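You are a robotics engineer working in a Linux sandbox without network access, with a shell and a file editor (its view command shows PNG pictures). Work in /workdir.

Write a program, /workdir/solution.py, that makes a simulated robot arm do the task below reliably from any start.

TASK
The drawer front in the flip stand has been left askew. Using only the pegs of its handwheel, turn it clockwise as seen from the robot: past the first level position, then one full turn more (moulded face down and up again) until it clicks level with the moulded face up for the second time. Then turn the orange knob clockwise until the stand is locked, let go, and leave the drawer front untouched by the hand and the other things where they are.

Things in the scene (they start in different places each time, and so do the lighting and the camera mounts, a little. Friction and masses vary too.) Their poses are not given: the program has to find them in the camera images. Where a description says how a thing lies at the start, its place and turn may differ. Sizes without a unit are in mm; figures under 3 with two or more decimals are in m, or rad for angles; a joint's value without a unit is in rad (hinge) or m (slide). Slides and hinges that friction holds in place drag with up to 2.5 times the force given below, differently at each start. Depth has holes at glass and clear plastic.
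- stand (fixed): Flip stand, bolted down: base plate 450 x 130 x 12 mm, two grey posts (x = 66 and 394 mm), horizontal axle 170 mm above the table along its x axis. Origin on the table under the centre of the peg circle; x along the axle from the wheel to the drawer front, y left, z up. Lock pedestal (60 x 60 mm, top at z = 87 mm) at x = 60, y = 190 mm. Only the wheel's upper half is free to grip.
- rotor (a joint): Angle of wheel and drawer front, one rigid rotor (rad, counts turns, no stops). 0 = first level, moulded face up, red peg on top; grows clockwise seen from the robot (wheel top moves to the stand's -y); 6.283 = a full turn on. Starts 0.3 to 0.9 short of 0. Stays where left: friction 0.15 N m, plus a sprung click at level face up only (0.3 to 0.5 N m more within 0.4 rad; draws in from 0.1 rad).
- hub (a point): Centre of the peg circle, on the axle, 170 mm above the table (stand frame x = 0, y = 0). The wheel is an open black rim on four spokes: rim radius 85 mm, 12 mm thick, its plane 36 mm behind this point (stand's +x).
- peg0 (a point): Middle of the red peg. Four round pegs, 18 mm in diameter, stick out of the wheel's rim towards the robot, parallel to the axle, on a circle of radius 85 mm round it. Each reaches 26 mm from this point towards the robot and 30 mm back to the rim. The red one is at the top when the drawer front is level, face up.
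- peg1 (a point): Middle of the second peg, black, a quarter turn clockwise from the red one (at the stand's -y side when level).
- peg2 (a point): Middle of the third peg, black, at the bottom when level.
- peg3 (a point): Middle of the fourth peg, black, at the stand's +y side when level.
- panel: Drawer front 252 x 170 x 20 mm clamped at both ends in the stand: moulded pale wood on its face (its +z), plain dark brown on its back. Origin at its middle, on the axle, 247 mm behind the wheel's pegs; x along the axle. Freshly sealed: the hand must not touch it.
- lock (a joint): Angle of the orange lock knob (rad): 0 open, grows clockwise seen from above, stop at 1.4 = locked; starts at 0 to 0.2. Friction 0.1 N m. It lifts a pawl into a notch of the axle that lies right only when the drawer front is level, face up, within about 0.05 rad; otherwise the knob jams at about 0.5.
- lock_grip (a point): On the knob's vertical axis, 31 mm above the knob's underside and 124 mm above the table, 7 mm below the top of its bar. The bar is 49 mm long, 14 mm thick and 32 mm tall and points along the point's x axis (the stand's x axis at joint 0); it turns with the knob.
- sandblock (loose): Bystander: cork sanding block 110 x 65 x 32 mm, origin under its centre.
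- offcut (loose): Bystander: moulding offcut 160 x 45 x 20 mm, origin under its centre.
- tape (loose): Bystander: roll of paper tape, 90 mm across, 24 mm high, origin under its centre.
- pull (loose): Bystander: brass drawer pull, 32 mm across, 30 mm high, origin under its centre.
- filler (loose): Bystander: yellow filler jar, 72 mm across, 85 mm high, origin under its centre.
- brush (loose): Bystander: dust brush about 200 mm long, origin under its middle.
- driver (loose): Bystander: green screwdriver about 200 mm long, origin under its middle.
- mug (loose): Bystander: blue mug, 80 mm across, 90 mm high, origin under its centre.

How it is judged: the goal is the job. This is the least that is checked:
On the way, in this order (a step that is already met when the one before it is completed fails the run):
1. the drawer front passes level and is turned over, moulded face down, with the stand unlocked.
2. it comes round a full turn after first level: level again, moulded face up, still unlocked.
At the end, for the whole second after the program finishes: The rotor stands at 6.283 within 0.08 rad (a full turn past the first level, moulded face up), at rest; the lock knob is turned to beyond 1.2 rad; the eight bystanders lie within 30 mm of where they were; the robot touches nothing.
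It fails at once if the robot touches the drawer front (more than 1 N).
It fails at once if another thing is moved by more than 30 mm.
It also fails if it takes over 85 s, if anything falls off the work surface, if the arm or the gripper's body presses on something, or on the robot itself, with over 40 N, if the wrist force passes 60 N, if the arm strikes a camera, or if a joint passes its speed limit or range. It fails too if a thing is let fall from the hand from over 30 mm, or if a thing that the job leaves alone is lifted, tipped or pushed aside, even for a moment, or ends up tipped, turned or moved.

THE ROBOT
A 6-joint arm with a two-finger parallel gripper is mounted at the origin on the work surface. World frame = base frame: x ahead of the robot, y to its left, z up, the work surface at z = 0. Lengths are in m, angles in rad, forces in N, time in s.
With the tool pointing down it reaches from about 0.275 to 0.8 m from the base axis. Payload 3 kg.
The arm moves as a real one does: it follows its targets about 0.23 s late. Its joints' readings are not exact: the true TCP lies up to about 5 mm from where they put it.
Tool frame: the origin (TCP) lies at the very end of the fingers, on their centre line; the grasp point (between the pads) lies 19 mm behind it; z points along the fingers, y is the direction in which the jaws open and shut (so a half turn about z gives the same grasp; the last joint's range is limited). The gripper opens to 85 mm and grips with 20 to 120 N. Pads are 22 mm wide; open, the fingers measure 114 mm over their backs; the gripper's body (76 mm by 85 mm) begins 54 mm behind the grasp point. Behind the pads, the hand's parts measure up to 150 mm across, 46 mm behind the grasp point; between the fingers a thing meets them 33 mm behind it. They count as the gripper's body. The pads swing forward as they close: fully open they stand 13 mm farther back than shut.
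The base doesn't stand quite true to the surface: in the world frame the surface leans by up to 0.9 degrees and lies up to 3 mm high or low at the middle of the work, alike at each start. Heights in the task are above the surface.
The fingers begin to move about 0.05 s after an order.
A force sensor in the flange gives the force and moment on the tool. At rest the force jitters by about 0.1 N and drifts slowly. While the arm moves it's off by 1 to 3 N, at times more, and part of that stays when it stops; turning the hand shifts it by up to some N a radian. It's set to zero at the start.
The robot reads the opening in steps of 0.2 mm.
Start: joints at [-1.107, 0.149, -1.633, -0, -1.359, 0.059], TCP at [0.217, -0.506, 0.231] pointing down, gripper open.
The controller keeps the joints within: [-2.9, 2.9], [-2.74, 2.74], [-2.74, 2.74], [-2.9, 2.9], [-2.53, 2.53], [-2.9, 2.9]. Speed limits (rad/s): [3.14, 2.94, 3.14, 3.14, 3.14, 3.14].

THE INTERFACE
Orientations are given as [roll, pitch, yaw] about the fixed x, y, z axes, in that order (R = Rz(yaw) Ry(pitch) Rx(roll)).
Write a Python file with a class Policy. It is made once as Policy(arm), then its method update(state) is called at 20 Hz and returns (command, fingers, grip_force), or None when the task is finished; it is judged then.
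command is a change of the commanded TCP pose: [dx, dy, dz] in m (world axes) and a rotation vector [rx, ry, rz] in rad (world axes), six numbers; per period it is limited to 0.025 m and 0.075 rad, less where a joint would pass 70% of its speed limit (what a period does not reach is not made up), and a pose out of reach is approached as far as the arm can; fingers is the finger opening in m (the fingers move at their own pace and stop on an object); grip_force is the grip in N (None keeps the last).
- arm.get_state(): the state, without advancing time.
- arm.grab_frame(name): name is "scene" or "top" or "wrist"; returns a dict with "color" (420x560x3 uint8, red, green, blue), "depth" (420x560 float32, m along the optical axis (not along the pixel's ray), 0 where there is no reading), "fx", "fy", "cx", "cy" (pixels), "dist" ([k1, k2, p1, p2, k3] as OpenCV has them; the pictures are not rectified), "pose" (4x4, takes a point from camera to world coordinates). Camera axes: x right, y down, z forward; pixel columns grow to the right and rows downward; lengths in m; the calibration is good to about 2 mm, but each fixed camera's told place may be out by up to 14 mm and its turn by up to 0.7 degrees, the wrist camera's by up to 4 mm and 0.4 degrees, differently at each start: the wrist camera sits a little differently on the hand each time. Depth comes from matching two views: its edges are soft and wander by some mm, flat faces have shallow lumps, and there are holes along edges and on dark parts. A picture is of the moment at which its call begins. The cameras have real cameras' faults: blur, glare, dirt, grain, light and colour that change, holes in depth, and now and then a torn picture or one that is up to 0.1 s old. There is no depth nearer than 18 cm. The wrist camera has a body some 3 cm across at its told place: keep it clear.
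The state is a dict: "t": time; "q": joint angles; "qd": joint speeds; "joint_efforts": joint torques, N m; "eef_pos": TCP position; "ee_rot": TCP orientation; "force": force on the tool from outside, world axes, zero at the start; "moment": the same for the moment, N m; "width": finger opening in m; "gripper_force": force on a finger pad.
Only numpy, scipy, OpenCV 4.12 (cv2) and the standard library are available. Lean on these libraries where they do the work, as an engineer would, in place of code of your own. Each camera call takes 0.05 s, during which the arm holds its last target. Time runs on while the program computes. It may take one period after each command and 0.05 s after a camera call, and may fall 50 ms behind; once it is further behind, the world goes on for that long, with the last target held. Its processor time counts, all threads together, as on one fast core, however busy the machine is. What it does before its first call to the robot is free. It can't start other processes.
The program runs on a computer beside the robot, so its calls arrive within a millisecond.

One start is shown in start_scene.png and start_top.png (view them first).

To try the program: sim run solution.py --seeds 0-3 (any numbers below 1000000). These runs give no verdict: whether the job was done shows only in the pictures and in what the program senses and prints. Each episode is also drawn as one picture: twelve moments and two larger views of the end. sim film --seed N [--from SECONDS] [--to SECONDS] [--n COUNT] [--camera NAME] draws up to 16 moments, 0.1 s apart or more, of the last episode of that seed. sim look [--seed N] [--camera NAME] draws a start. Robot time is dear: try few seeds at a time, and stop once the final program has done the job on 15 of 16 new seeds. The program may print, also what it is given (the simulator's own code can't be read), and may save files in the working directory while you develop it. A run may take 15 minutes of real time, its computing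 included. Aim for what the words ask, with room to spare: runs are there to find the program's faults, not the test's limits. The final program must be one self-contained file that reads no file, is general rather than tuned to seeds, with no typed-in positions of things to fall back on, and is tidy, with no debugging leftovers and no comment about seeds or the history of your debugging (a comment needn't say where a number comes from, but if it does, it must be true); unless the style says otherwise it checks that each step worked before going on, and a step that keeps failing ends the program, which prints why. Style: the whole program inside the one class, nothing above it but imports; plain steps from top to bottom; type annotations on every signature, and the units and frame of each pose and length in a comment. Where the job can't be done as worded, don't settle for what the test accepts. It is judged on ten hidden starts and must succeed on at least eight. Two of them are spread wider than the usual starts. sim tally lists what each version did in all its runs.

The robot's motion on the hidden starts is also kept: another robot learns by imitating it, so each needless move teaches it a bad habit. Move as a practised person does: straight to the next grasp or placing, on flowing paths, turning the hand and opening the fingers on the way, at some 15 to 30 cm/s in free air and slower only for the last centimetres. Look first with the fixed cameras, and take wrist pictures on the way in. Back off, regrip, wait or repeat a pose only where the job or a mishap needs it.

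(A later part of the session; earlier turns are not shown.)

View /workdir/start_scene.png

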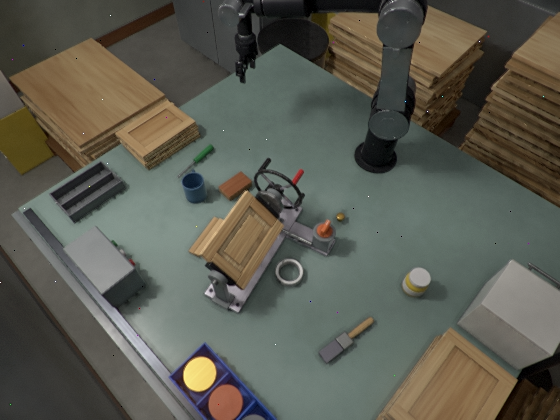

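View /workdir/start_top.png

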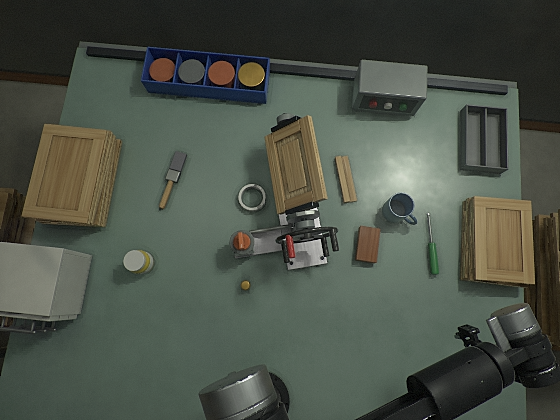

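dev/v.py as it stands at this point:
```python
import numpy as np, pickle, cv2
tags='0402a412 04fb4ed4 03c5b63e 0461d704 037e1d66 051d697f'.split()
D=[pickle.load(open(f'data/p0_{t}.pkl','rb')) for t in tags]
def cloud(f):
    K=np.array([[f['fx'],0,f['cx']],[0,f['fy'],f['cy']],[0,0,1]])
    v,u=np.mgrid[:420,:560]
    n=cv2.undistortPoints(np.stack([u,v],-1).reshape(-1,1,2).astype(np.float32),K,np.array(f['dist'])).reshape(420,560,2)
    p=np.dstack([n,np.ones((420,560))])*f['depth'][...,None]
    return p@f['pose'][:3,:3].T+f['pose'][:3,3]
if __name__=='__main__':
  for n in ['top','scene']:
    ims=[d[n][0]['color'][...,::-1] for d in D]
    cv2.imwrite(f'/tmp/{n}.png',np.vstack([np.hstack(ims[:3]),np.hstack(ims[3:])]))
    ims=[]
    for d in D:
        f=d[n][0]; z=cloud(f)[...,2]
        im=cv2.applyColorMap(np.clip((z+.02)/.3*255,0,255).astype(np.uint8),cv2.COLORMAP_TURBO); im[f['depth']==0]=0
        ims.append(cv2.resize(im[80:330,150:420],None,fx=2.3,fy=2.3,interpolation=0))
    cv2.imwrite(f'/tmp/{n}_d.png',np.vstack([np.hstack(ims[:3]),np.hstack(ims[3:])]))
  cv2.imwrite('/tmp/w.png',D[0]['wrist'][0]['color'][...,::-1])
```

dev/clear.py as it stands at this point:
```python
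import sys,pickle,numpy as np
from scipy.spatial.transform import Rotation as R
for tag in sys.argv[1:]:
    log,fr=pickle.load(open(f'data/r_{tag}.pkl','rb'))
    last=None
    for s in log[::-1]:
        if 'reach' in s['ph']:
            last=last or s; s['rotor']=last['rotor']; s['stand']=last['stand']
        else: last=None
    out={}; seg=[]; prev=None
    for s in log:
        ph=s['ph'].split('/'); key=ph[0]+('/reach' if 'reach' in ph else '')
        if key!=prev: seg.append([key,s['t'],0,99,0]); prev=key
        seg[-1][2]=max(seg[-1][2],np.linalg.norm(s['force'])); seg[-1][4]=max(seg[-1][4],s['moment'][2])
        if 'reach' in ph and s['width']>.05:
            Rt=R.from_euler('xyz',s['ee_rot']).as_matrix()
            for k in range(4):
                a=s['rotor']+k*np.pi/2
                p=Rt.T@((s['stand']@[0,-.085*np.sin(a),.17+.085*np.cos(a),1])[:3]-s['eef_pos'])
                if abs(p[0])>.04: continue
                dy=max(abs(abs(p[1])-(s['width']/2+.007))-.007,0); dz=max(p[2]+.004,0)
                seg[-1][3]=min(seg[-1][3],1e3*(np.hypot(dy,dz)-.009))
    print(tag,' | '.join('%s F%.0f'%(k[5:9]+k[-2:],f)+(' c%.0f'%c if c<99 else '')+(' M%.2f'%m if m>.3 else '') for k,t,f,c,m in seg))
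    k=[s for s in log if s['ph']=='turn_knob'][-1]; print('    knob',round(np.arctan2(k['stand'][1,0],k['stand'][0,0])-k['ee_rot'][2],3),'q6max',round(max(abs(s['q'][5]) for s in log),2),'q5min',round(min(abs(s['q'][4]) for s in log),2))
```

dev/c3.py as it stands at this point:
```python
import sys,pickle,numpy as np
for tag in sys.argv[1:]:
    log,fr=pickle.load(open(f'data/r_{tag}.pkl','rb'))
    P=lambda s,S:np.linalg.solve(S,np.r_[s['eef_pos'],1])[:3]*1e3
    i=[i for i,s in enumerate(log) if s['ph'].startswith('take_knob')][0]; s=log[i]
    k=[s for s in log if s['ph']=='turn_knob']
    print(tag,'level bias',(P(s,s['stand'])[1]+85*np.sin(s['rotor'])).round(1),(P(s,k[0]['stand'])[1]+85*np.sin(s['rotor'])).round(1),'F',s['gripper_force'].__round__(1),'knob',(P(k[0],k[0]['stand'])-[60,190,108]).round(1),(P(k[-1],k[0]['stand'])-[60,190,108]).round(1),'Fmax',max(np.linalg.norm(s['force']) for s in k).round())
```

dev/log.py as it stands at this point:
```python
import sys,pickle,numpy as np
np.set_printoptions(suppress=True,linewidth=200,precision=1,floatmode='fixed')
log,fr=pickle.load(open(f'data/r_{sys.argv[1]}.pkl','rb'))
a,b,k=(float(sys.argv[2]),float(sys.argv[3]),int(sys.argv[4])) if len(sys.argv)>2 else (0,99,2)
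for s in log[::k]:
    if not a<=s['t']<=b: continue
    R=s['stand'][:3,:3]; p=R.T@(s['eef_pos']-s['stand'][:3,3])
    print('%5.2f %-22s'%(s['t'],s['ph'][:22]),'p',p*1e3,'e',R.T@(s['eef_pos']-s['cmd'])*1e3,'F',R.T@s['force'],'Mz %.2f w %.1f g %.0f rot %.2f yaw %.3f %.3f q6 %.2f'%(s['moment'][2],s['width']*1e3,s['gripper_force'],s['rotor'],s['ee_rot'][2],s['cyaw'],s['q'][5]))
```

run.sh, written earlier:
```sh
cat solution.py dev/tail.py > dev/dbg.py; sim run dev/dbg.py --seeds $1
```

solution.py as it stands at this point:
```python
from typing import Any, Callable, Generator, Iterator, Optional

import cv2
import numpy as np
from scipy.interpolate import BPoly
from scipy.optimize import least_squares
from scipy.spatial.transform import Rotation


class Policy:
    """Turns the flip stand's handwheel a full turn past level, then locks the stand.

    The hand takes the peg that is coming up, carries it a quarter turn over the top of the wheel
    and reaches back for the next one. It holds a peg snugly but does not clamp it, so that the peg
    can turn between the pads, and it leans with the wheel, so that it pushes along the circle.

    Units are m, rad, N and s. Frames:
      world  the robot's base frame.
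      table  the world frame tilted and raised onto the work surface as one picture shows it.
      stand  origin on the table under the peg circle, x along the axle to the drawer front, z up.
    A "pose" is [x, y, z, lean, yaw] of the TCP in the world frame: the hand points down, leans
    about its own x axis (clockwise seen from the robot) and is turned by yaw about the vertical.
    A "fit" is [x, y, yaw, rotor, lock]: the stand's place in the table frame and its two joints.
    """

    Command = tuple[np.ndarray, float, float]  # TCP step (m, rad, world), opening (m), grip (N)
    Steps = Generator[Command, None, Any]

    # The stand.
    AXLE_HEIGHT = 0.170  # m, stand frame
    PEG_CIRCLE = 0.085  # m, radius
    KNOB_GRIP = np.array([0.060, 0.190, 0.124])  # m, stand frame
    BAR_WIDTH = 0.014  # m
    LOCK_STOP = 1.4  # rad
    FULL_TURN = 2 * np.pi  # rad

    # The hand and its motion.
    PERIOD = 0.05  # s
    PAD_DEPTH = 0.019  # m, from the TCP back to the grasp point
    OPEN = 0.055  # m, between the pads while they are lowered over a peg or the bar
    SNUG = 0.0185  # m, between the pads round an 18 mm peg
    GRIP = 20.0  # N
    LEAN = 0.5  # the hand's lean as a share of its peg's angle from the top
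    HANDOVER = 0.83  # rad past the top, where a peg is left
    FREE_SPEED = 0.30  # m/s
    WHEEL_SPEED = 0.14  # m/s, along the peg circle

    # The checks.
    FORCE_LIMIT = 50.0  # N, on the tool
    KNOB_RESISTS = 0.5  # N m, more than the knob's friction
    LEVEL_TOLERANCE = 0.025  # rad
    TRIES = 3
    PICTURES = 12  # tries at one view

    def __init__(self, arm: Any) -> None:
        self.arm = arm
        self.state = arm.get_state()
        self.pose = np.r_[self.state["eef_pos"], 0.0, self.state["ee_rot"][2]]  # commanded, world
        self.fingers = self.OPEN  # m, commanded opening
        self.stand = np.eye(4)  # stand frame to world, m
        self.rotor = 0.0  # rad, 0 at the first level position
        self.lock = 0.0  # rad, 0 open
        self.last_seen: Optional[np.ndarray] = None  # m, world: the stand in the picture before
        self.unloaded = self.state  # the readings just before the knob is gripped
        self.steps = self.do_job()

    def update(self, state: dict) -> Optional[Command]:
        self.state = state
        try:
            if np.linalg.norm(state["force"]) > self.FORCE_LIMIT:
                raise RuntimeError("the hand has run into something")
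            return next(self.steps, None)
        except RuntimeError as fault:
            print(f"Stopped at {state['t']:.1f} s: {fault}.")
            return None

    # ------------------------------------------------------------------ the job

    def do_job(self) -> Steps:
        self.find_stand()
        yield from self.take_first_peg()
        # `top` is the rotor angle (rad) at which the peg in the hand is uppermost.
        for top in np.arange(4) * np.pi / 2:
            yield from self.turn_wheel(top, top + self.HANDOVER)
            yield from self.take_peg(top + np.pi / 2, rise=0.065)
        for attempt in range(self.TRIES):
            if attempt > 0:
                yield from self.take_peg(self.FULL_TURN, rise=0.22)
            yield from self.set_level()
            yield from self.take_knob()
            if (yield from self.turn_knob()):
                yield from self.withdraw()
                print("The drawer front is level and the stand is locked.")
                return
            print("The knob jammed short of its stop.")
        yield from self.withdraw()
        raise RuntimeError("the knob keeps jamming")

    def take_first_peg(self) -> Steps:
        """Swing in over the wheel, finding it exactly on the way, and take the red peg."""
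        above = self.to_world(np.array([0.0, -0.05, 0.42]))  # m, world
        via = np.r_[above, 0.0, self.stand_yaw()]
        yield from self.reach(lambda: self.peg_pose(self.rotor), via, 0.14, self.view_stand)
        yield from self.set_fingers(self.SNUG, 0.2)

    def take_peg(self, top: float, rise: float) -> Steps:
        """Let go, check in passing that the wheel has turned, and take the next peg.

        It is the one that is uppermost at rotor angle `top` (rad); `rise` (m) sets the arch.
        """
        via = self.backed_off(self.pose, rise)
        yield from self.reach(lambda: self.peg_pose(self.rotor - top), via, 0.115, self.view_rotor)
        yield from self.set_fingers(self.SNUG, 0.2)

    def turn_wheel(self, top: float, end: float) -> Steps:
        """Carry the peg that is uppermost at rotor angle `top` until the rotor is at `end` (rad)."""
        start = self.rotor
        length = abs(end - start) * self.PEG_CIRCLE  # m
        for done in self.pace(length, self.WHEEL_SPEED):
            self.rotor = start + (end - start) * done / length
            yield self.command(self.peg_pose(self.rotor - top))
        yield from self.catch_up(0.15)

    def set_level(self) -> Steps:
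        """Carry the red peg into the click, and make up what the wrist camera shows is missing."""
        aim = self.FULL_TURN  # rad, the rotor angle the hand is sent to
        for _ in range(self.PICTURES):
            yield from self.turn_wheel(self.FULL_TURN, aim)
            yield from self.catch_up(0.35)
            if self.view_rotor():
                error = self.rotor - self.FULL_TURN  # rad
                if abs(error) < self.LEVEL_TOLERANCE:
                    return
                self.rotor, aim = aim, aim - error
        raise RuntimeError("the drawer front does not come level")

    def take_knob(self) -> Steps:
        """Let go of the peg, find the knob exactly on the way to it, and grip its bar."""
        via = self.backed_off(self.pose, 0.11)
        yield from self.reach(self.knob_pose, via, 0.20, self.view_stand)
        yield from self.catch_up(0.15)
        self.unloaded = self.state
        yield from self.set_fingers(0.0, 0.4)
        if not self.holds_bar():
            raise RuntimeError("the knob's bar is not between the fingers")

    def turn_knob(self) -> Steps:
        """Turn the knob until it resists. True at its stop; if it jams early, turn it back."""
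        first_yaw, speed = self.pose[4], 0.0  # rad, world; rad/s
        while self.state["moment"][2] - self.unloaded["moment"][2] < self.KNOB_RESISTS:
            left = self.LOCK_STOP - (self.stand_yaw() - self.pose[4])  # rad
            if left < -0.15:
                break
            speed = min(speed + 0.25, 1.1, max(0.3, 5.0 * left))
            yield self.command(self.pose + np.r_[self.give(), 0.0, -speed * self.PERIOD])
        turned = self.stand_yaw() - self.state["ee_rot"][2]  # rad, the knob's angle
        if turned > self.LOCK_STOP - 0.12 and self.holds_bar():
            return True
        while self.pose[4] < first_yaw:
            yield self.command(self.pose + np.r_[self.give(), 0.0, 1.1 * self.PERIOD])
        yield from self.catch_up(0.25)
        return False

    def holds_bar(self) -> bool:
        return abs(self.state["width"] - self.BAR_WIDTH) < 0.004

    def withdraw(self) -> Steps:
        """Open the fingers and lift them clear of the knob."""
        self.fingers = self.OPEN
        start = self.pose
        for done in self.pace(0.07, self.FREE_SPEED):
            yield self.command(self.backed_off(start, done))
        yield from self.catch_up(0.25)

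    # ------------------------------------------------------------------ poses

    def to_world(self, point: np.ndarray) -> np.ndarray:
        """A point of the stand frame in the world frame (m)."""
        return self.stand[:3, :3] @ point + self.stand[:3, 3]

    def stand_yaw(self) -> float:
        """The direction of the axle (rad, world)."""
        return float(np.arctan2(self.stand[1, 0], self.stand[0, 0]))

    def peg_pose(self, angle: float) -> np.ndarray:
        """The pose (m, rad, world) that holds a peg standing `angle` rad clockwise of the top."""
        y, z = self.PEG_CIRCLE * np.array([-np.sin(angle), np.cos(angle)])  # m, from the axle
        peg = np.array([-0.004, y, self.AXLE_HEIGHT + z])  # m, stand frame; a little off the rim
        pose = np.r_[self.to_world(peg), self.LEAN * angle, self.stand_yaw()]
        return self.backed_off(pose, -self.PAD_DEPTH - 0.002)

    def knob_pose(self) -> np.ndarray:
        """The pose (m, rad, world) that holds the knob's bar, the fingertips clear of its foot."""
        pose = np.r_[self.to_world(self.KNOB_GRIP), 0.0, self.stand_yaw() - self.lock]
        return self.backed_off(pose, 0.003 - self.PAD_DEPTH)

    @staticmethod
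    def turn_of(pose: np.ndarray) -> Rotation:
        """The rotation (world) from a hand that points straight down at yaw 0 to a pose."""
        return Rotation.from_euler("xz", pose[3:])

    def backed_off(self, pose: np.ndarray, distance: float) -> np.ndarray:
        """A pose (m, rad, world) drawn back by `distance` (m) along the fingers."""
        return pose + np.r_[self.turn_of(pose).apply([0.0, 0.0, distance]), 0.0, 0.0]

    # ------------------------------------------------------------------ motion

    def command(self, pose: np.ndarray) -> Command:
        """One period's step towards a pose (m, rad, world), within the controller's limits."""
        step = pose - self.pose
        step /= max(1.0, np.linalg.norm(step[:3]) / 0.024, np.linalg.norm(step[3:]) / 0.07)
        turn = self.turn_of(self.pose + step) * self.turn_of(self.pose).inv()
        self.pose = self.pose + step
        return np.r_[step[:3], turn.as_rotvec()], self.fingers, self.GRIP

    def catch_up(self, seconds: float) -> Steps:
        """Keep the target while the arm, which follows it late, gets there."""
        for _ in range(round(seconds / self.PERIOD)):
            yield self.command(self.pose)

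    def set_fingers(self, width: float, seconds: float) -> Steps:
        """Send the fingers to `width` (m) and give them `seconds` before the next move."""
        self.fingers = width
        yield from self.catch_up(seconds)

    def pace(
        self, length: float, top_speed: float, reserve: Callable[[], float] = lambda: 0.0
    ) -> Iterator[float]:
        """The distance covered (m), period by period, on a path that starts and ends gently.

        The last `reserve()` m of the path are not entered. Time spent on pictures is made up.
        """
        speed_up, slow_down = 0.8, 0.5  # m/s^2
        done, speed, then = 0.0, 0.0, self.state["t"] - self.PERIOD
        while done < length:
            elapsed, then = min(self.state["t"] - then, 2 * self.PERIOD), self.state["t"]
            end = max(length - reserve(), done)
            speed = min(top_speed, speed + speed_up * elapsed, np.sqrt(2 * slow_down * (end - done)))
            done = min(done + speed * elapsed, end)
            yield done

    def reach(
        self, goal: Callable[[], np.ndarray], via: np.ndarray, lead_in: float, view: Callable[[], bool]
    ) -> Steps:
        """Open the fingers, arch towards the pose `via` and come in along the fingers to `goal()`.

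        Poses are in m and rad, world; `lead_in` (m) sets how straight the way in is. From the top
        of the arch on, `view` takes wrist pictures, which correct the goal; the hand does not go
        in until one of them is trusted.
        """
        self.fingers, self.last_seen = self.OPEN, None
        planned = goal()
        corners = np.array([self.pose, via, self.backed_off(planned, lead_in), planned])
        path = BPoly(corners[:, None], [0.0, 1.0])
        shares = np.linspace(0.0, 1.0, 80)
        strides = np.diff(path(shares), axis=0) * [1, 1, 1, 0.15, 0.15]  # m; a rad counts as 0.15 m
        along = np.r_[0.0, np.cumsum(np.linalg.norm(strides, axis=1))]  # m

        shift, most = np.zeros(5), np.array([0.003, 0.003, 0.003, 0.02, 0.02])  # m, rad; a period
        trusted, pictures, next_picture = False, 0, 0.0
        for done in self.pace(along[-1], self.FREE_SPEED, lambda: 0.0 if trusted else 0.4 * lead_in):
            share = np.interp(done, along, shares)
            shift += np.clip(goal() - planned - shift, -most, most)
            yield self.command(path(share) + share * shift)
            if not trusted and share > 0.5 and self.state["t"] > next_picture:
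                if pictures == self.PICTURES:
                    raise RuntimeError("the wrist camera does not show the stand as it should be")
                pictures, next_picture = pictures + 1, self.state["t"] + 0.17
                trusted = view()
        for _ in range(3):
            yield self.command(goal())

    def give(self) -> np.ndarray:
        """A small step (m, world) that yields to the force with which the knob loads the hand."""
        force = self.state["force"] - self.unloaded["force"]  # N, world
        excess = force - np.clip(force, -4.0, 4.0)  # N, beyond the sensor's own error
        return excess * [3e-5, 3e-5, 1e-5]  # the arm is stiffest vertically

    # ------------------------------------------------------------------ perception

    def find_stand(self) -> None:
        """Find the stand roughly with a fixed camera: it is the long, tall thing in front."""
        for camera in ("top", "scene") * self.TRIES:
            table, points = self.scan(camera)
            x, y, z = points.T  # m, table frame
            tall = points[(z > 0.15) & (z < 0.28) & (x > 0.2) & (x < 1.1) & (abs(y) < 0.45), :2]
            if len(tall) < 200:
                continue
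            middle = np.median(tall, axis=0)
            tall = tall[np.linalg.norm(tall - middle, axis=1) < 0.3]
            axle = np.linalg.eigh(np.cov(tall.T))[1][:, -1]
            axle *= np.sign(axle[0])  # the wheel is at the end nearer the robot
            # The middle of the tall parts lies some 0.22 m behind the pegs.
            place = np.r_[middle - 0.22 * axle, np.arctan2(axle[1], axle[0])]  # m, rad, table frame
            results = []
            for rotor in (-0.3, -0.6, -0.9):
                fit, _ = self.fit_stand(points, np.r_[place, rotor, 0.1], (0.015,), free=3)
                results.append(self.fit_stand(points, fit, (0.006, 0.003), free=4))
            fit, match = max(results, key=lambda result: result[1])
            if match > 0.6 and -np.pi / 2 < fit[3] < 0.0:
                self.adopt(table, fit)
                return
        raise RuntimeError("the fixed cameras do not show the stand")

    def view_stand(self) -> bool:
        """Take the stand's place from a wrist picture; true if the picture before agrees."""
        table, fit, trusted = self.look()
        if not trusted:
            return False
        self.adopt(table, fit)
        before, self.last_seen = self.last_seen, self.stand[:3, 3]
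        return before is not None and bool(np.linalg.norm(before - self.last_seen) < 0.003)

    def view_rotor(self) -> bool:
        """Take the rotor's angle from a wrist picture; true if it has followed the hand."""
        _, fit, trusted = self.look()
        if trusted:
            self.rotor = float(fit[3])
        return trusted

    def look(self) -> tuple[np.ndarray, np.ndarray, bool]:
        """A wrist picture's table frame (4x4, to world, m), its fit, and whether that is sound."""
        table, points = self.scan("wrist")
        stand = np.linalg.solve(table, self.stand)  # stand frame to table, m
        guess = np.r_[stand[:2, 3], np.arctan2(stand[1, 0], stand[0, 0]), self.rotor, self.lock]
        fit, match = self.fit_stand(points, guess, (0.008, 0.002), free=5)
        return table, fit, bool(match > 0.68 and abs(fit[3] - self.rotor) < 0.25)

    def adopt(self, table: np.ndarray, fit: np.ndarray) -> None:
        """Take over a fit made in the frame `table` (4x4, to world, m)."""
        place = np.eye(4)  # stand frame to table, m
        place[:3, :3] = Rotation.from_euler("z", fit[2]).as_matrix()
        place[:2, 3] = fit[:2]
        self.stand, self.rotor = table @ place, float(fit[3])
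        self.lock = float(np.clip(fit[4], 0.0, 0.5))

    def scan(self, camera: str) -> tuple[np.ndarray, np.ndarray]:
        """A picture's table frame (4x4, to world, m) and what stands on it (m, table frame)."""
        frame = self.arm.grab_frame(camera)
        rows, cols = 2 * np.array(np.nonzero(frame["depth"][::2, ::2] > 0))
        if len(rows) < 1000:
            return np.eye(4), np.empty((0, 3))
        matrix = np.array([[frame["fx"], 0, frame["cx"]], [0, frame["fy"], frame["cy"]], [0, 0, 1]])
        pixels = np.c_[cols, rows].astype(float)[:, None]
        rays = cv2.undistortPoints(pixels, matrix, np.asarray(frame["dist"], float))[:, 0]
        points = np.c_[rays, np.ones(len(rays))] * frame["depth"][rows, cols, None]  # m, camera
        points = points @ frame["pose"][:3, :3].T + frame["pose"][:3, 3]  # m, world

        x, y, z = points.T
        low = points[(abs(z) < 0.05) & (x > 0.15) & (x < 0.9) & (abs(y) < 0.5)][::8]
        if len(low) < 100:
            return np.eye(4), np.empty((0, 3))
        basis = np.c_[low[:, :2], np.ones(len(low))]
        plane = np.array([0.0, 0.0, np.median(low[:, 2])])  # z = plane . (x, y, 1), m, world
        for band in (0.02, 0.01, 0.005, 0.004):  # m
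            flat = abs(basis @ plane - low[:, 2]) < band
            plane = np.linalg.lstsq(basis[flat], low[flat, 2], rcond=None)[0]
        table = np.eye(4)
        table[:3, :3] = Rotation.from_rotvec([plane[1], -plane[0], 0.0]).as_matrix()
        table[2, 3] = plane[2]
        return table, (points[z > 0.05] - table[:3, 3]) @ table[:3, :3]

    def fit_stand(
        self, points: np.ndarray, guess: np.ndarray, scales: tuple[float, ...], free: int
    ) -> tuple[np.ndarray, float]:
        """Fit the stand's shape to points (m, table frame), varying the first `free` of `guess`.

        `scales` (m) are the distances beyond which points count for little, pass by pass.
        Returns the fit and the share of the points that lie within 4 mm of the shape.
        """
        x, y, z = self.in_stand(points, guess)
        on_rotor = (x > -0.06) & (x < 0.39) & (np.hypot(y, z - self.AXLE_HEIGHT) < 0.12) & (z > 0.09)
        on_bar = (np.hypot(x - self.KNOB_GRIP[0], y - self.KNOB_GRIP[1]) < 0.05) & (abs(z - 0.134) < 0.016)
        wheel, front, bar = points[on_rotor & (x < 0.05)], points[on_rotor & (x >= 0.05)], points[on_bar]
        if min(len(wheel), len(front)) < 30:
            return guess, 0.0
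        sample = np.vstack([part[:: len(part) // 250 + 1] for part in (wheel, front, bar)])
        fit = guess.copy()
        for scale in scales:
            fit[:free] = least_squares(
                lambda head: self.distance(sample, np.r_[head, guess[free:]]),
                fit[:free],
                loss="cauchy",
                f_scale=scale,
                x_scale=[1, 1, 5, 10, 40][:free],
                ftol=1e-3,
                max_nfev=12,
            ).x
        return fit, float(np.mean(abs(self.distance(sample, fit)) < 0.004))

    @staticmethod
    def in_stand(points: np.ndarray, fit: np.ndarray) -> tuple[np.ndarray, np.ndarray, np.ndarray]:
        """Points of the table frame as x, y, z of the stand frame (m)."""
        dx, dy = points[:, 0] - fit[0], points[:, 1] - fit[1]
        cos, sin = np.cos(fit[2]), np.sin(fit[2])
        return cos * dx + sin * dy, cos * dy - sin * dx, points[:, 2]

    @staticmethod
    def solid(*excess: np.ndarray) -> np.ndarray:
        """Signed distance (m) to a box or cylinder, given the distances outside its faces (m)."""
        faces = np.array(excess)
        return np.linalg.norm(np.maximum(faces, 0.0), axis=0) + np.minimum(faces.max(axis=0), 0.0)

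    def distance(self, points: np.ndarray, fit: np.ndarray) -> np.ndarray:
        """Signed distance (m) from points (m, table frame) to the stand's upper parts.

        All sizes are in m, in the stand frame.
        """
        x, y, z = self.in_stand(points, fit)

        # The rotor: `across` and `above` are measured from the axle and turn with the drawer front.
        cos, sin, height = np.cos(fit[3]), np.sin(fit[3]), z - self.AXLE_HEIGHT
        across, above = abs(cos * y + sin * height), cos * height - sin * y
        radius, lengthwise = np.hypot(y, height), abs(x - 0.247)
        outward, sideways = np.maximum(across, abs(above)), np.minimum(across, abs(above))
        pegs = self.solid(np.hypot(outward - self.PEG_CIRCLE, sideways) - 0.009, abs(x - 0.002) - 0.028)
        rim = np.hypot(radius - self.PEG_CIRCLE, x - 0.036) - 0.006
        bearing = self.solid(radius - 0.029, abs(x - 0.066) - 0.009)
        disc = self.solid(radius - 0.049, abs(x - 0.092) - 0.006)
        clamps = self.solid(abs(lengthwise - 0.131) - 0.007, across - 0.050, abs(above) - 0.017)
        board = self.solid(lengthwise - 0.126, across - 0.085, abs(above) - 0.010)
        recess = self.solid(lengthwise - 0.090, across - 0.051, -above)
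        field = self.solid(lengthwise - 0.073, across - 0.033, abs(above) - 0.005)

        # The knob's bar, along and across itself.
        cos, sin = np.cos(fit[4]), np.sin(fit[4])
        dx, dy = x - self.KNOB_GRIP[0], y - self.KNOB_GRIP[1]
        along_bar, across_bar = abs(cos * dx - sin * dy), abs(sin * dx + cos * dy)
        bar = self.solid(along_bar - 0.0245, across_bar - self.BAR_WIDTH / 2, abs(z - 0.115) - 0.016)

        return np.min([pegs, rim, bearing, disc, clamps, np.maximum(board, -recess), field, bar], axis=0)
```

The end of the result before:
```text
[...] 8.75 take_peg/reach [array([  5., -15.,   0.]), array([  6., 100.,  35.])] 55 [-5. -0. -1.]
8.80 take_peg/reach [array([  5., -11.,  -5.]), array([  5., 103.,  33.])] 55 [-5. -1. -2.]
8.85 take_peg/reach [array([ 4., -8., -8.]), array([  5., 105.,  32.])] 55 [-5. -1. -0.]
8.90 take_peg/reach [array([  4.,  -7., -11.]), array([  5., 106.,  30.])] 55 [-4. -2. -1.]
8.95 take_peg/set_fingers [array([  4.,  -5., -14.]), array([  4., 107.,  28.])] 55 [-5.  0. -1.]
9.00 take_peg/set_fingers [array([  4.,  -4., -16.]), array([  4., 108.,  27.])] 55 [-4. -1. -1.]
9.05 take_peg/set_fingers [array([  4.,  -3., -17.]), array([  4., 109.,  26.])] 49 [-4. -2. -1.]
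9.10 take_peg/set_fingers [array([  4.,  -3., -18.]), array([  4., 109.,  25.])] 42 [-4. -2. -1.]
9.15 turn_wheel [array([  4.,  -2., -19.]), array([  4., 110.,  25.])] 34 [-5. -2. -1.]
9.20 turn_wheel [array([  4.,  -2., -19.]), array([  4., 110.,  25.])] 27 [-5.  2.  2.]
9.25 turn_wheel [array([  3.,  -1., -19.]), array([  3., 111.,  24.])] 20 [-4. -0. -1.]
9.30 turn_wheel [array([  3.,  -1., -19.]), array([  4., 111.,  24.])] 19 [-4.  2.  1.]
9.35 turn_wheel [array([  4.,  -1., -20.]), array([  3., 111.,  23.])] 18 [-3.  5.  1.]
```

```bash
cd /workdir; python3 - <<'E'
s=open('solution.py').read()
for a,b in [("rise=0.065)","rise=0.10)"),("via, 0.115, self.view_rotor","via, 0.125, self.view_rotor"),("OPEN = 0.055","OPEN = 0.060"),
('''                print("The drawer front is level and the stand is locked.")''','''                print(f"Locked: rotor at {self.rotor:.3f} rad, knob at {self.lock:.2f} rad.")'''),
('''and self.holds_bar():
            return True''','''and self.holds_bar():
            self.lock = float(turned)
            return True''')]:
    assert a in s,a; s=s.replace(a,b)
open('solution.py','w').write(s)
E
cat > dev/off3.py <<'E'
import sys,glob,time; sys.path[:0]=['dev','.']
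from v import *
import solution
from scipy.spatial.transform import Rotation as R
class A:
    def get_state(s): return D[0]['state']
    def grab_frame(s,n): return s.f
rng=np.random.default_rng(0)
for fn in sorted(glob.glob('data/r_*')):
    log,fr=pickle.load(open(fn,'rb')); W=[f for n,f in fr if n=='wrist']
    s0=[s for s in log if s['ph'].startswith('take_first')][-1]
    a=A(); p=solution.Policy(a); res=[]; T=[]
    for i in range(25):
        S=s0['stand'].copy(); an=rng.uniform(0,7); S[:2,3]+=.035*np.array([np.cos(an),np.sin(an)]); S[:3,:3]=R.from_euler('z',rng.uniform(-.06,.06)).as_matrix()@S[:3,:3]
        p.stand=S; p.rotor=s0['rotor']+rng.uniform(-.08,.08); p.lock=.1; p.last_seen=None
        for k in range(6):
            a.f=W[min(k,1)]; t=time.time(); ok=p.view_stand(); T.append(time.time()-t)
            if ok: break
        e=np.linalg.norm(p.stand[:3,3]-s0['stand'][:3,3])
        res.append(('X' if e>.003 else str(k+1)) if ok else '-')
    print(fn,''.join(res),'ms',int(np.mean(T)*1e3),int(max(T)*1e3))
E
OMP_NUM_THREADS=1 python3 dev/off3.py
```

```text
data/r_0.2940.pkl 2222222222222222222222222 ms 20 31
data/r_0.2994.pkl 2222222222222222222222232 ms 18 30
data/r_0.3021.pkl 2222222222222222222222222 ms 20 37
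data/r_0.3134.pkl 2222222222222222222222222 ms 18 34
data/r_0.3180.pkl 2222222222222222222222222 ms 20 31
data/r_0.3266.pkl 2222222222222222222222222 ms 17 24
data/r_0.3301.pkl 2222222222222222222222222 ms 17 23
data/r_0.3371.pkl 2222222222222222222222222 ms 18 33
```

```bash
cd /workdir; sh dev/run.sh 8-9 | grep -v 'fit t' | tee /tmp/o; python3 dev/clear.py $(grep tag /tmp/o | awk '{print $2}')
```

```text
seed 8: ran (22.31 s, 0.06 s of it while the program computed)
  peaks (forces smoothed over 0.04 s; joint_speed as a share of its limit): {'wrist_N': 12.77, 'joint_speed': 0.41}
  printed:
    Locked: rotor at 6.269 rad, knob at 1.41 rad.
    tag 0.3353
seed 9: ran (22.36 s, 0.06 s of it while the program computed)
  peaks (forces smoothed over 0.04 s; joint_speed as a share of its limit): {'wrist_N': 33.84, 'joint_speed': 0.47}
  printed:
    Locked: rotor at 6.285 rad, knob at 1.42 rad.
    tag 0.3190
seed 8 drawn, picture: /workdir/pics/film_21_8.png
seed 9 drawn, picture: /workdir/pics/film_21_9.png
2 run
0.3353 firsch F7 c17 | firseg F7 | wheeel F21 | peg/ch F8 c11 | pegeg F6 | wheeel F15 | peg/ch F7 c11 | pegeg F7 | wheeel F16 | peg/ch F8 c11 | pegeg F7 | wheeel F15 | peg/ch F7 c11 | pegeg F7 | evelel F18 | knobch F7 c18 | knobob F6 | knobob F10 | rawaw F8 M0.99 |  F2
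    knob 1.399 q6max 1.87 q5min 1.13
0.3190 firsch F5 c17 | firseg F4 | wheeel F18 | peg/ch F6 c11 | pegeg F4 | wheeel F15 | peg/ch F8 c11 | pegeg F4 | wheeel F15 | peg/ch F7 c11 | pegeg F4 | wheeel F16 | peg/ch F7 c11 | pegeg F4 | evelel F21 | knobch F12 c17 | knobob F36 | knobob F36 M0.43 | rawaw F10 M0.94 |  F1
    knob 1.41 q6max 1.51 q5min 1.1
```

```bash
cd /workdir; python3 dev/c3.py 0.3190; python3 dev/log.py 0.3190 17.7 20.6 2
```

```text
0.3190 level bias 1.7 2.6 F 2.3 knob [0.8 2.8 1.2] [-0.5  2.1  1.4] Fmax 36.0
17.76 take_knob/reach        p [ 63.0 183.7 136.4] e [ 3.1 -6.3 28.4] F [-0.5  2.6  0.1] Mz -0.03 w 60.0 g 0 rot 6.28 yaw 0.196 0.199 q6 0.19
17.86 take_knob/reach        p [ 62.9 185.4 124.2] e [ 3.0 -4.6 16.2] F [-0.3  2.6 -0.5] Mz -0.03 w 60.0 g 0 rot 6.28 yaw 0.195 0.199 q6 0.20
17.96 take_knob/catch_up     p [ 61.7 186.9 116.4] e [ 1.8 -3.1  8.4] F [ 0.2  3.2 -0.2] Mz -0.04 w 60.0 g 0 rot 6.28 yaw 0.197 0.199 q6 0.20
18.06 take_knob/set_fingers/ p [ 61.0 188.1 112.6] e [ 1.0 -2.0  4.6] F [-0.2  2.7 -0.7] Mz -0.03 w 60.0 g 0 rot 6.28 yaw 0.198 0.199 q6 0.20
18.16 take_knob/set_fingers/ p [ 60.7 189.0 110.9] e [ 0.8 -1.0  2.9] F [-0.7  3.3 -0.7] Mz -0.03 w 54.1 g 0 rot 6.28 yaw 0.199 0.199 q6 0.20
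18.26 take_knob/set_fingers/ p [ 60.4 189.6 109.9] e [ 0.5 -0.4  1.9] F [-0.5  2.8 -0.2] Mz -0.02 w 39.2 g 0 rot 6.28 yaw 0.199 0.199 q6 0.20
18.36 take_knob/set_fingers/ p [ 60.2 189.8 109.3] e [ 0.3 -0.2  1.3] F [-0.4  3.3 -0.4] Mz -0.03 w 24.2 g 0 rot 6.28 yaw 0.199 0.199 q6 0.20
18.46 turn_knob              p [ 60.8 192.8 109.2] e [0.8 2.7 0.9] F [ 0.0 11.1 34.0] Mz -0.16 w 13.6 g 26 rot 6.28 yaw 0.198 0.187 q6 0.20
18.56 turn_knob              p [ 60.8 192.8 109.2] e [0.8 2.6 0.3] F [ 0.1  9.0 32.9] Mz -0.10 w 13.6 g 26 rot 6.28 yaw 0.198 0.124 q6 0.20
18.66 turn_knob              p [ 60.8 192.9 109.2] e [ 0.7  2.6 -0.3] F [-0.6  8.1 32.4] Mz 0.07 w 13.6 g 26 rot 6.28 yaw 0.185 0.019 q6 0.21
18.76 turn_knob              p [ 60.8 192.8 109.2] e [ 0.8  2.5 -0.8] F [-0.8  6.2 33.1] Mz 0.08 w 13.6 g 26 rot 6.28 yaw 0.143 -0.091 q6 0.26
18.86 turn_knob              p [ 60.8 192.8 109.2] e [ 0.7  2.5 -1.5] F [-1.6  4.2 33.4] Mz 0.09 w 13.6 g 26 rot 6.28 yaw 0.072 -0.201 q6 0.33
18.96 turn_knob              p [ 60.7 192.7 109.2] e [ 0.7  2.4 -2.1] F [-2.1 -0.3 32.8] Mz 0.10 w 13.6 g 26 rot 6.28 yaw -0.020 -0.311 q6 0.42
19.06 turn_knob              p [ 60.7 192.6 109.2] e [ 0.7  2.3 -2.6] F [-3.9  0.3 31.8] Mz 0.12 w 13.6 g 26 rot 6.28 yaw -0.121 -0.421 q6 0.52
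19.16 turn_knob              p [ 60.6 192.5 109.2] e [ 0.5  2.3 -3.2] F [-2.2 -2.9 29.9] Mz 0.11 w 13.6 g 25 rot 6.28 yaw -0.227 -0.531 q6 0.63
19.26 turn_knob              p [ 60.5 192.4 109.2] e [ 0.4  2.2 -3.6] F [ 0.6 -1.7 27.6] Mz 0.11 w 13.6 g 25 rot 6.28 yaw -0.335 -0.641 q6 0.73
19.36 turn_knob              p [ 60.3 192.3 109.2] e [ 0.3  2.2 -4.1] F [ 1.8 -4.4 27.7] Mz 0.12 w 13.6 g 25 rot 6.28 yaw -0.444 -0.751 q6 0.84
19.46 turn_knob              p [ 60.2 192.2 109.3] e [ 0.2  2.2 -4.6] F [ 2.7 -2.5 25.6] Mz 0.12 w 13.6 g 25 rot 6.28 yaw -0.553 -0.858 q6 0.95
19.56 turn_knob              p [ 60.0 192.1 109.2] e [-0.1  2.3 -5.0] F [ 3.2 -5.5 24.4] Mz 0.11 w 13.6 g 25 rot 6.28 yaw -0.663 -0.928 q6 1.06
19.66 turn_knob              p [ 59.9 192.1 109.3] e [-0.3  2.5 -5.3] F [ 3.6 -7.3 19.2] Mz 0.12 w 13.6 g 24 rot 6.28 yaw -0.767 -0.967 q6 1.17
19.76 turn_knob              p [ 59.8 192.1 109.3] e [-0.5  2.8 -5.6] F [ 4.7 -8.4 17.0] Mz 0.13 w 13.6 g 24 rot 6.28 yaw -0.851 -0.997 q6 1.25
19.86 turn_knob              p [ 59.7 192.1 109.3] e [-0.9  3.2 -5.8] F [ 5.9 -7.8 15.5] Mz 0.12 w 13.6 g 24 rot 6.28 yaw -0.912 -1.027 q6 1.31
19.96 turn_knob              p [ 59.6 192.1 109.4] e [-1.1  3.6 -5.9] F [ 5.5 -8.7  7.8] Mz 0.13 w 13.6 g 23 rot 6.28 yaw -0.958 -1.057 q6 1.36
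20.06 turn_knob              p [ 59.6 192.1 109.4] e [-1.3  4.0 -6.0] F [ 5.3 -9.8  8.5] Mz 0.12 w 13.6 g 23 rot 6.28 yaw -0.994 -1.087 q6 1.39
20.16 turn_knob              p [ 59.5 192.1 109.4] e [-1.6  4.4 -6.0] F [ 5.1 -9.1  2.4] Mz 0.43 w 13.6 g 22 rot 6.28 yaw -1.026 -1.117 q6 1.43
20.26 withdraw               p [ 59.5 192.2 109.5] e [ -1.6   4.5 -12.0] F [ 4.7 -7.3  1.4] Mz 0.94 w 13.6 g 34 rot 6.28 yaw -1.055 -1.117 q6 1.45
20.36 withdraw               p [ 57.3 192.3 109.5] e [ -3.9   4.6 -26.0] F [-0.5  0.8 -1.3] Mz 0.01 w 26.9 g 0 rot 6.28 yaw -1.083 -1.117 q6 1.48
20.46 withdraw               p [ 57.4 192.3 113.7] e [ -3.9   4.6 -41.7] F [-0.0 -0.4 -0.6] Mz 0.00 w 41.8 g 0 rot 6.28 yaw -1.098 -1.117 q6 1.50
20.56 withdraw               p [ 59.2 191.2 125.5] e [ -2.2   3.6 -45.9] F [-0.4  0.0 -1.2] Mz 0.01 w 56.6 g 0 rot 6.28 yaw -1.107 -1.117 q6 1.51
```

```bash
cd /workdir; python3 - <<'E'
s=open('solution.py').read()
for a,b in [('''                if abs(error) < self.LEVEL_TOLERANCE:
                    return
''','''                if abs(error) < self.LEVEL_TOLERANCE:
                    self.over_axle = self.state["eef_pos"] + error * self.PEG_CIRCLE * self.stand[:3, 1]
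                    return
'''),
('''        self.unloaded = self.state  # the''','''        self.over_axle = np.zeros(3)  # m, world: the TCP when it holds a peg right over the axle
        self.unloaded = self.state  # the'''),
('''        pose = np.r_[self.to_world(self.KNOB_GRIP), 0.0, self.stand_yaw() - self.lock]
''','''        # Where the hand held the peg shows how far the wrist camera is out sideways.
        aside = (self.over_axle - self.stand[:3, 3]) @ self.stand[:3, 1]  # m, stand frame y
        grip = self.to_world(self.KNOB_GRIP + [0.0, aside, 0.0])  # m, world
        pose = np.r_[grip, 0.0, self.stand_yaw() - self.lock]
''')]:
    assert a in s,a; s=s.replace(a,b)
open('solution.py','w').write(s)
E
sh dev/run.sh 9 | grep -v 'fit t' | tee /tmp/o; python3 dev/clear.py 0.3190; sim run solution.py --seeds 100-103
```

```text
seed 9: ran (22.3 s)
  peaks (forces smoothed over 0.04 s; joint_speed as a share of its limit): {'wrist_N': 22.93, 'joint_speed': 0.47}
  printed:
    Locked: rotor at 6.286 rad, knob at 1.42 rad.
    tag 0.3190
seed 9 drawn, picture: /workdir/pics/film_22_9.png
1 run
0.3190 firsch F5 c17 | firseg F4 | wheeel F17 | peg/ch F6 c11 | pegeg F4 | wheeel F18 | peg/ch F8 c11 | pegeg F5 | wheeel F15 | peg/ch F7 c11 | pegeg F5 | wheeel F16 | peg/ch F7 c11 | pegeg F4 | evelel F21 | knobch F11 c16 | knobob F4 | knobob F23 | rawaw F18 M1.01 |  F1
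    knob 1.405 q6max 1.51 q5min 1.1
seed 100: ran (22.0 s)
  peaks (forces smoothed over 0.04 s; joint_speed as a share of its limit): {'wrist_N': 17.95, 'joint_speed': 0.44}
  printed:
    Locked: rotor at 6.274 rad, knob at 1.42 rad.
seed 101: ran (21.75 s)
  peaks (forces smoothed over 0.04 s; joint_speed as a share of its limit): {'wrist_N': 25.19, 'joint_speed': 0.48}
  printed:
    Locked: rotor at 6.280 rad, knob at 1.41 rad.
seed 102: ran (22.05 s)
  peaks (forces smoothed over 0.04 s; joint_speed as a share of its limit): {'wrist_N': 30.03, 'joint_speed': 0.47}
  printed:
    Locked: rotor at 6.283 rad, knob at 1.43 rad.
seed 103: ran (22.65 s)
  peaks (forces smoothed over 0.04 s; joint_speed as a share of its limit): {'wrist_N': 18.37, 'joint_speed': 0.39}
  printed:
    Locked: rotor at 6.287 rad, knob at 1.41 rad.
seed 100 drawn, picture: /workdir/pics/film_26_100.png
seed 101 drawn, picture: /workdir/pics/film_26_101.png
seed 102 drawn, picture: /workdir/pics/film_26_102.png
seed 103 drawn, picture: /workdir/pics/film_26_103.png
4 run
```

View /workdir/pics/film_26_102.png

```bash
cd /workdir; sim run solution.py --seeds 104-109 | grep -v drawn
```

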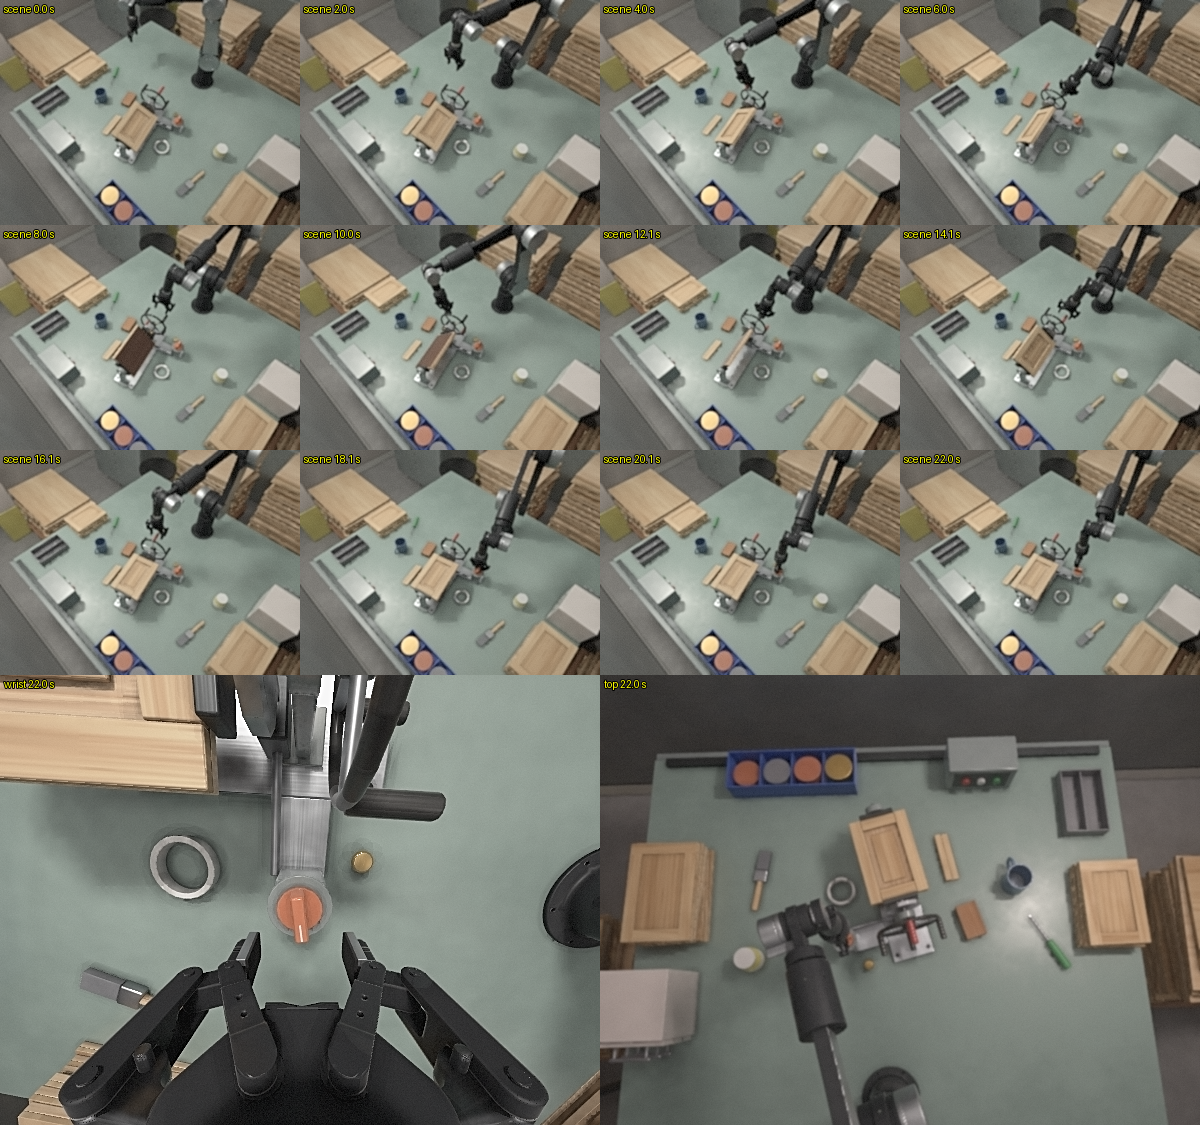

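```text
seed 104: ran (22.4 s)
  peaks (forces smoothed over 0.04 s; joint_speed as a share of its limit): {'wrist_N': 17.84, 'joint_speed': 0.4}
  printed:
    Locked: rotor at 6.264 rad, knob at 1.42 rad.
seed 105: ran (22.4 s)
  peaks (forces smoothed over 0.04 s; joint_speed as a share of its limit): {'wrist_N': 34.28, 'joint_speed': 0.4}
  printed:
    Locked: rotor at 6.305 rad, knob at 1.42 rad.
seed 106: ran (22.6 s)
  peaks (forces smoothed over 0.04 s; joint_speed as a share of its limit): {'wrist_N': 37.34, 'joint_speed': 0.41}
  printed:
    Locked: rotor at 6.283 rad, knob at 1.43 rad.
seed 107: ran (22.4 s)
  peaks (forces smoothed over 0.04 s; joint_speed as a share of its limit): {'wrist_N': 15.06, 'joint_speed': 0.47}
  printed:
    Locked: rotor at 6.284 rad, knob at 1.42 rad.
seed 108: ran (22.05 s)
  peaks (forces smoothed over 0.04 s; joint_speed as a share of its limit): {'wrist_N': 23.63, 'joint_speed': 0.41}
  printed:
    Locked: rotor at 6.281 rad, knob at 1.41 rad.
seed 109: ran (23.7 s, 0.05 s of it while the program computed)
  peaks (forces smoothed over 0.04 s; joint_speed as a share of its limit): {'wrist_N': 32.0, 'joint_speed': 0.45}
  printed:
    Locked: rotor at 6.287 rad, knob at 1.42 rad.
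6 run
```

```bash
cd /workdir; sh dev/run.sh 106 | tee /tmp/o; T=$(grep tag /tmp/o | awk '{print $2}'); python3 dev/clear.py $T; python3 dev/c3.py $T; python3 dev/log.py $T 18.2 21 2
```

```text
seed 106: ran (22.6 s)
  peaks (forces smoothed over 0.04 s; joint_speed as a share of its limit): {'wrist_N': 37.34, 'joint_speed': 0.41}
  printed:
      fit t=2.10 [ 0.4533  0.0364  0.0084 -0.7688  0.0399] 0.97 ms 16
      fit t=2.30 [ 0.4533  0.0366  0.0102 -0.7694  0.0413] 0.98 ms 7
      fit t=5.25 [0.4546 0.0345 0.0055 0.7778 0.0405] 0.84 ms 12
      fit t=8.20 [0.4547 0.0343 0.0131 2.3324 0.0371] 0.82 ms 11
      fit t=11.15 [ 4.5490e-01  3.4800e-02 -1.8000e-03  3.9017e+00  1.9700e-02] 0.82 ms 11
      fit t=14.10 [0.4546 0.0347 0.0061 5.47   0.0373] 0.83 ms 12
      fit t=16.25 [0.454  0.0354 0.0094 6.2773 0.0565] 0.77 ms 11
      fit t=16.90 [0.4545 0.0358 0.0086 6.2823 0.0289] 0.9 ms 7
      fit t=17.10 [0.4548 0.036  0.0067 6.283  0.0576] 0.9 ms 7
    Locked: rotor at 6.283 rad, knob at 1.43 rad.
    tag 0.3091
seed 106 drawn, picture: /workdir/pics/film_33_106.png
1 run
0.3091 firsch F4 c16 | firseg F3 | wheeel F17 | peg/ch F5 c12 | pegeg F4 | wheeel F12 | peg/ch F5 c11 | pegeg F4 | wheeel F12 | peg/ch F6 c11 | pegeg F4 | wheeel F11 | peg/ch F5 c11 | pegeg F4 | evelel F13 | knobch F5 c17 | knobob F4 | knobob F39 M0.33 | rawaw F10 M0.94 |  F1
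    knob 1.413 q6max 1.97 q5min 1.13
0.3091 level bias 0.1 1.0 F 0.6 knob [0.3 0.6 1.1] [-0.7 -0.6  1.1] Fmax 39.0
18.20 take_knob/set_fingers/ p [ 61.0 190.1 111.6] e [ 1.0 -0.8  3.6] F [-2.7 -1.5  0.0] Mz 0.05 w 60.0 g 0 rot 6.28 yaw -0.052 -0.051 q6 0.52
18.30 take_knob/set_fingers/ p [ 60.7 190.5 110.3] e [ 0.7 -0.4  2.3] F [-2.8 -1.0  0.3] Mz 0.02 w 46.9 g 0 rot 6.28 yaw -0.051 -0.051 q6 0.52
18.40 take_knob/set_fingers/ p [ 60.4 190.7 109.6] e [ 0.5 -0.2  1.6] F [-2.5 -1.7  0.4] Mz 0.03 w 31.8 g 0 rot 6.28 yaw -0.051 -0.051 q6 0.52
18.50 take_knob/set_fingers/ p [ 60.3 190.7 109.1] e [ 0.3 -0.2  1.1] F [-1.8 -1.5  0.4] Mz 0.03 w 16.7 g 0 rot 6.28 yaw -0.051 -0.051 q6 0.52
18.60 turn_knob              p [ 60.3 190.6 109.1] e [ 0.3 -0.2  1.0] F [-4.5 -8.8  9.6] Mz -0.04 w 13.6 g 23 rot 6.28 yaw -0.051 -0.088 q6 0.52
18.70 turn_knob              p [ 60.3 190.6 109.1] e [0.3 0.0 0.9] F [-4.4 -8.8  9.0] Mz 0.17 w 13.6 g 24 rot 6.28 yaw -0.055 -0.176 q6 0.53
18.80 turn_knob              p [ 60.3 190.6 109.1] e [0.3 0.2 0.8] F [-4.6 -8.8  9.9] Mz 0.16 w 13.6 g 24 rot 6.28 yaw -0.081 -0.286 q6 0.55
18.90 turn_knob              p [ 60.3 190.5 109.1] e [0.3 0.5 0.7] F [ -5.3 -10.8  10.1] Mz 0.17 w 13.6 g 24 rot 6.28 yaw -0.138 -0.396 q6 0.61
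19.00 turn_knob              p [ 60.3 190.5 109.1] e [0.3 0.8 0.5] F [ -5.6 -12.4  10.1] Mz 0.16 w 13.6 g 24 rot 6.28 yaw -0.221 -0.506 q6 0.69
19.10 turn_knob              p [ 60.2 190.4 109.1] e [0.3 1.3 0.4] F [ -5.6 -14.8  12.1] Mz 0.18 w 13.6 g 24 rot 6.28 yaw -0.317 -0.616 q6 0.79
19.20 turn_knob              p [ 60.2 190.4 109.1] e [0.2 1.8 0.1] F [ -4.6 -15.1  17.7] Mz 0.18 w 13.6 g 25 rot 6.28 yaw -0.421 -0.726 q6 0.89
19.30 turn_knob              p [ 60.1 190.3 109.1] e [ 0.2  2.4 -0.2] F [ -6.7 -17.8  19.0] Mz 0.17 w 13.6 g 25 rot 6.28 yaw -0.528 -0.836 q6 1.00
19.40 turn_knob              p [ 60.1 190.2 109.0] e [ 0.1  3.2 -0.6] F [ -6.2 -18.8  24.4] Mz 0.18 w 13.6 g 26 rot 6.28 yaw -0.636 -0.946 q6 1.11
19.50 turn_knob              p [ 60.0 190.2 109.0] e [ 0.0  4.0 -1.1] F [ -6.5 -20.4  27.8] Mz 0.19 w 13.6 g 27 rot 6.28 yaw -0.744 -1.056 q6 1.22
19.60 turn_knob              p [ 59.9 190.1 109.0] e [-0.0  4.8 -1.5] F [ -7.0 -21.7  27.5] Mz 0.18 w 13.6 g 26 rot 6.28 yaw -0.853 -1.166 q6 1.33
19.70 turn_knob              p [ 59.8 190.0 109.0] e [-0.2  5.6 -2.1] F [ -3.3 -19.8  33.5] Mz 0.17 w 13.6 g 27 rot 6.28 yaw -0.962 -1.264 q6 1.43
19.80 turn_knob              p [ 59.7 189.8 109.0] e [-0.2  5.9 -2.6] F [ -5.9 -12.2  27.5] Mz 0.15 w 13.6 g 26 rot 6.28 yaw -1.070 -1.321 q6 1.54
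19.90 turn_knob              p [ 59.5 189.6 109.1] e [-0.4  5.8 -2.9] F [-1.8 -5.0 20.0] Mz 0.12 w 13.6 g 25 rot 6.28 yaw -1.167 -1.354 q6 1.64
20.00 turn_knob              p [ 59.4 189.5 109.1] e [-0.5  5.6 -3.1] F [ 1.1 -1.1 14.3] Mz 0.10 w 13.6 g 24 rot 6.28 yaw -1.242 -1.384 q6 1.71
20.10 turn_knob              p [ 59.3 189.4 109.1] e [-0.7  5.6 -3.2] F [ 2.9 -0.1 11.7] Mz 0.10 w 13.6 g 24 rot 6.28 yaw -1.297 -1.414 q6 1.77
20.20 turn_knob              p [ 59.3 189.4 109.2] e [-0.8  5.6 -3.3] F [2.8 0.8 9.4] Mz 0.09 w 13.6 g 24 rot 6.28 yaw -1.339 -1.444 q6 1.81
20.30 turn_knob              p [ 59.3 189.4 109.1] e [-0.9  5.5 -3.4] F [2.8 1.1 8.4] Mz 0.08 w 13.6 g 24 rot 6.28 yaw -1.375 -1.474 q6 1.85
20.40 turn_knob              p [ 59.3 189.4 109.1] e [-0.9  5.5 -3.5] F [1.5 0.8 8.9] Mz 0.33 w 13.6 g 26 rot 6.28 yaw -1.407 -1.504 q6 1.88
20.50 withdraw               p [ 59.2 189.4 109.2] e [-0.9  5.5 -9.4] F [1.6 0.9 9.9] Mz 0.94 w 13.6 g 40 rot 6.28 yaw -1.436 -1.504 q6 1.91
20.60 withdraw               p [ 58.8 189.2 108.8] e [ -1.4   5.2 -23.8] F [ 0.8 -0.0 -0.1] Mz -0.03 w 26.9 g 0 rot 6.28 yaw -1.465 -1.504 q6 1.94
20.70 withdraw               p [ 57.4 186.6 112.0] e [ -2.8   2.6 -40.6] F [ 1.2 -0.3  0.1] Mz -0.03 w 41.8 g 0 rot 6.28 yaw -1.483 -1.504 q6 1.95
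20.80 withdraw               p [ 55.3 183.8 120.4] e [ -4.9  -0.3 -48.2] F [ 0.3 -0.1 -1.1] Mz -0.02 w 56.6 g 0 rot 6.28 yaw -1.494 -1.504 q6 1.96
20.90 withdraw               p [ 57.2 183.5 137.3] e [ -3.0  -0.6 -41.7] F [ 0.4  0.1 -1.0] Mz -0.01 w 60.0 g 0 rot 6.28 yaw -1.499 -1.504 q6 1.96
21.00 withdraw               p [ 59.7 184.1 155.5] e [ -0.6  -0.1 -27.1] F [-0.5  0.4  0.0] Mz -0.00 w 60.0 g 0 rot 6.28 yaw -1.502 -1.504 q6 1.96
```

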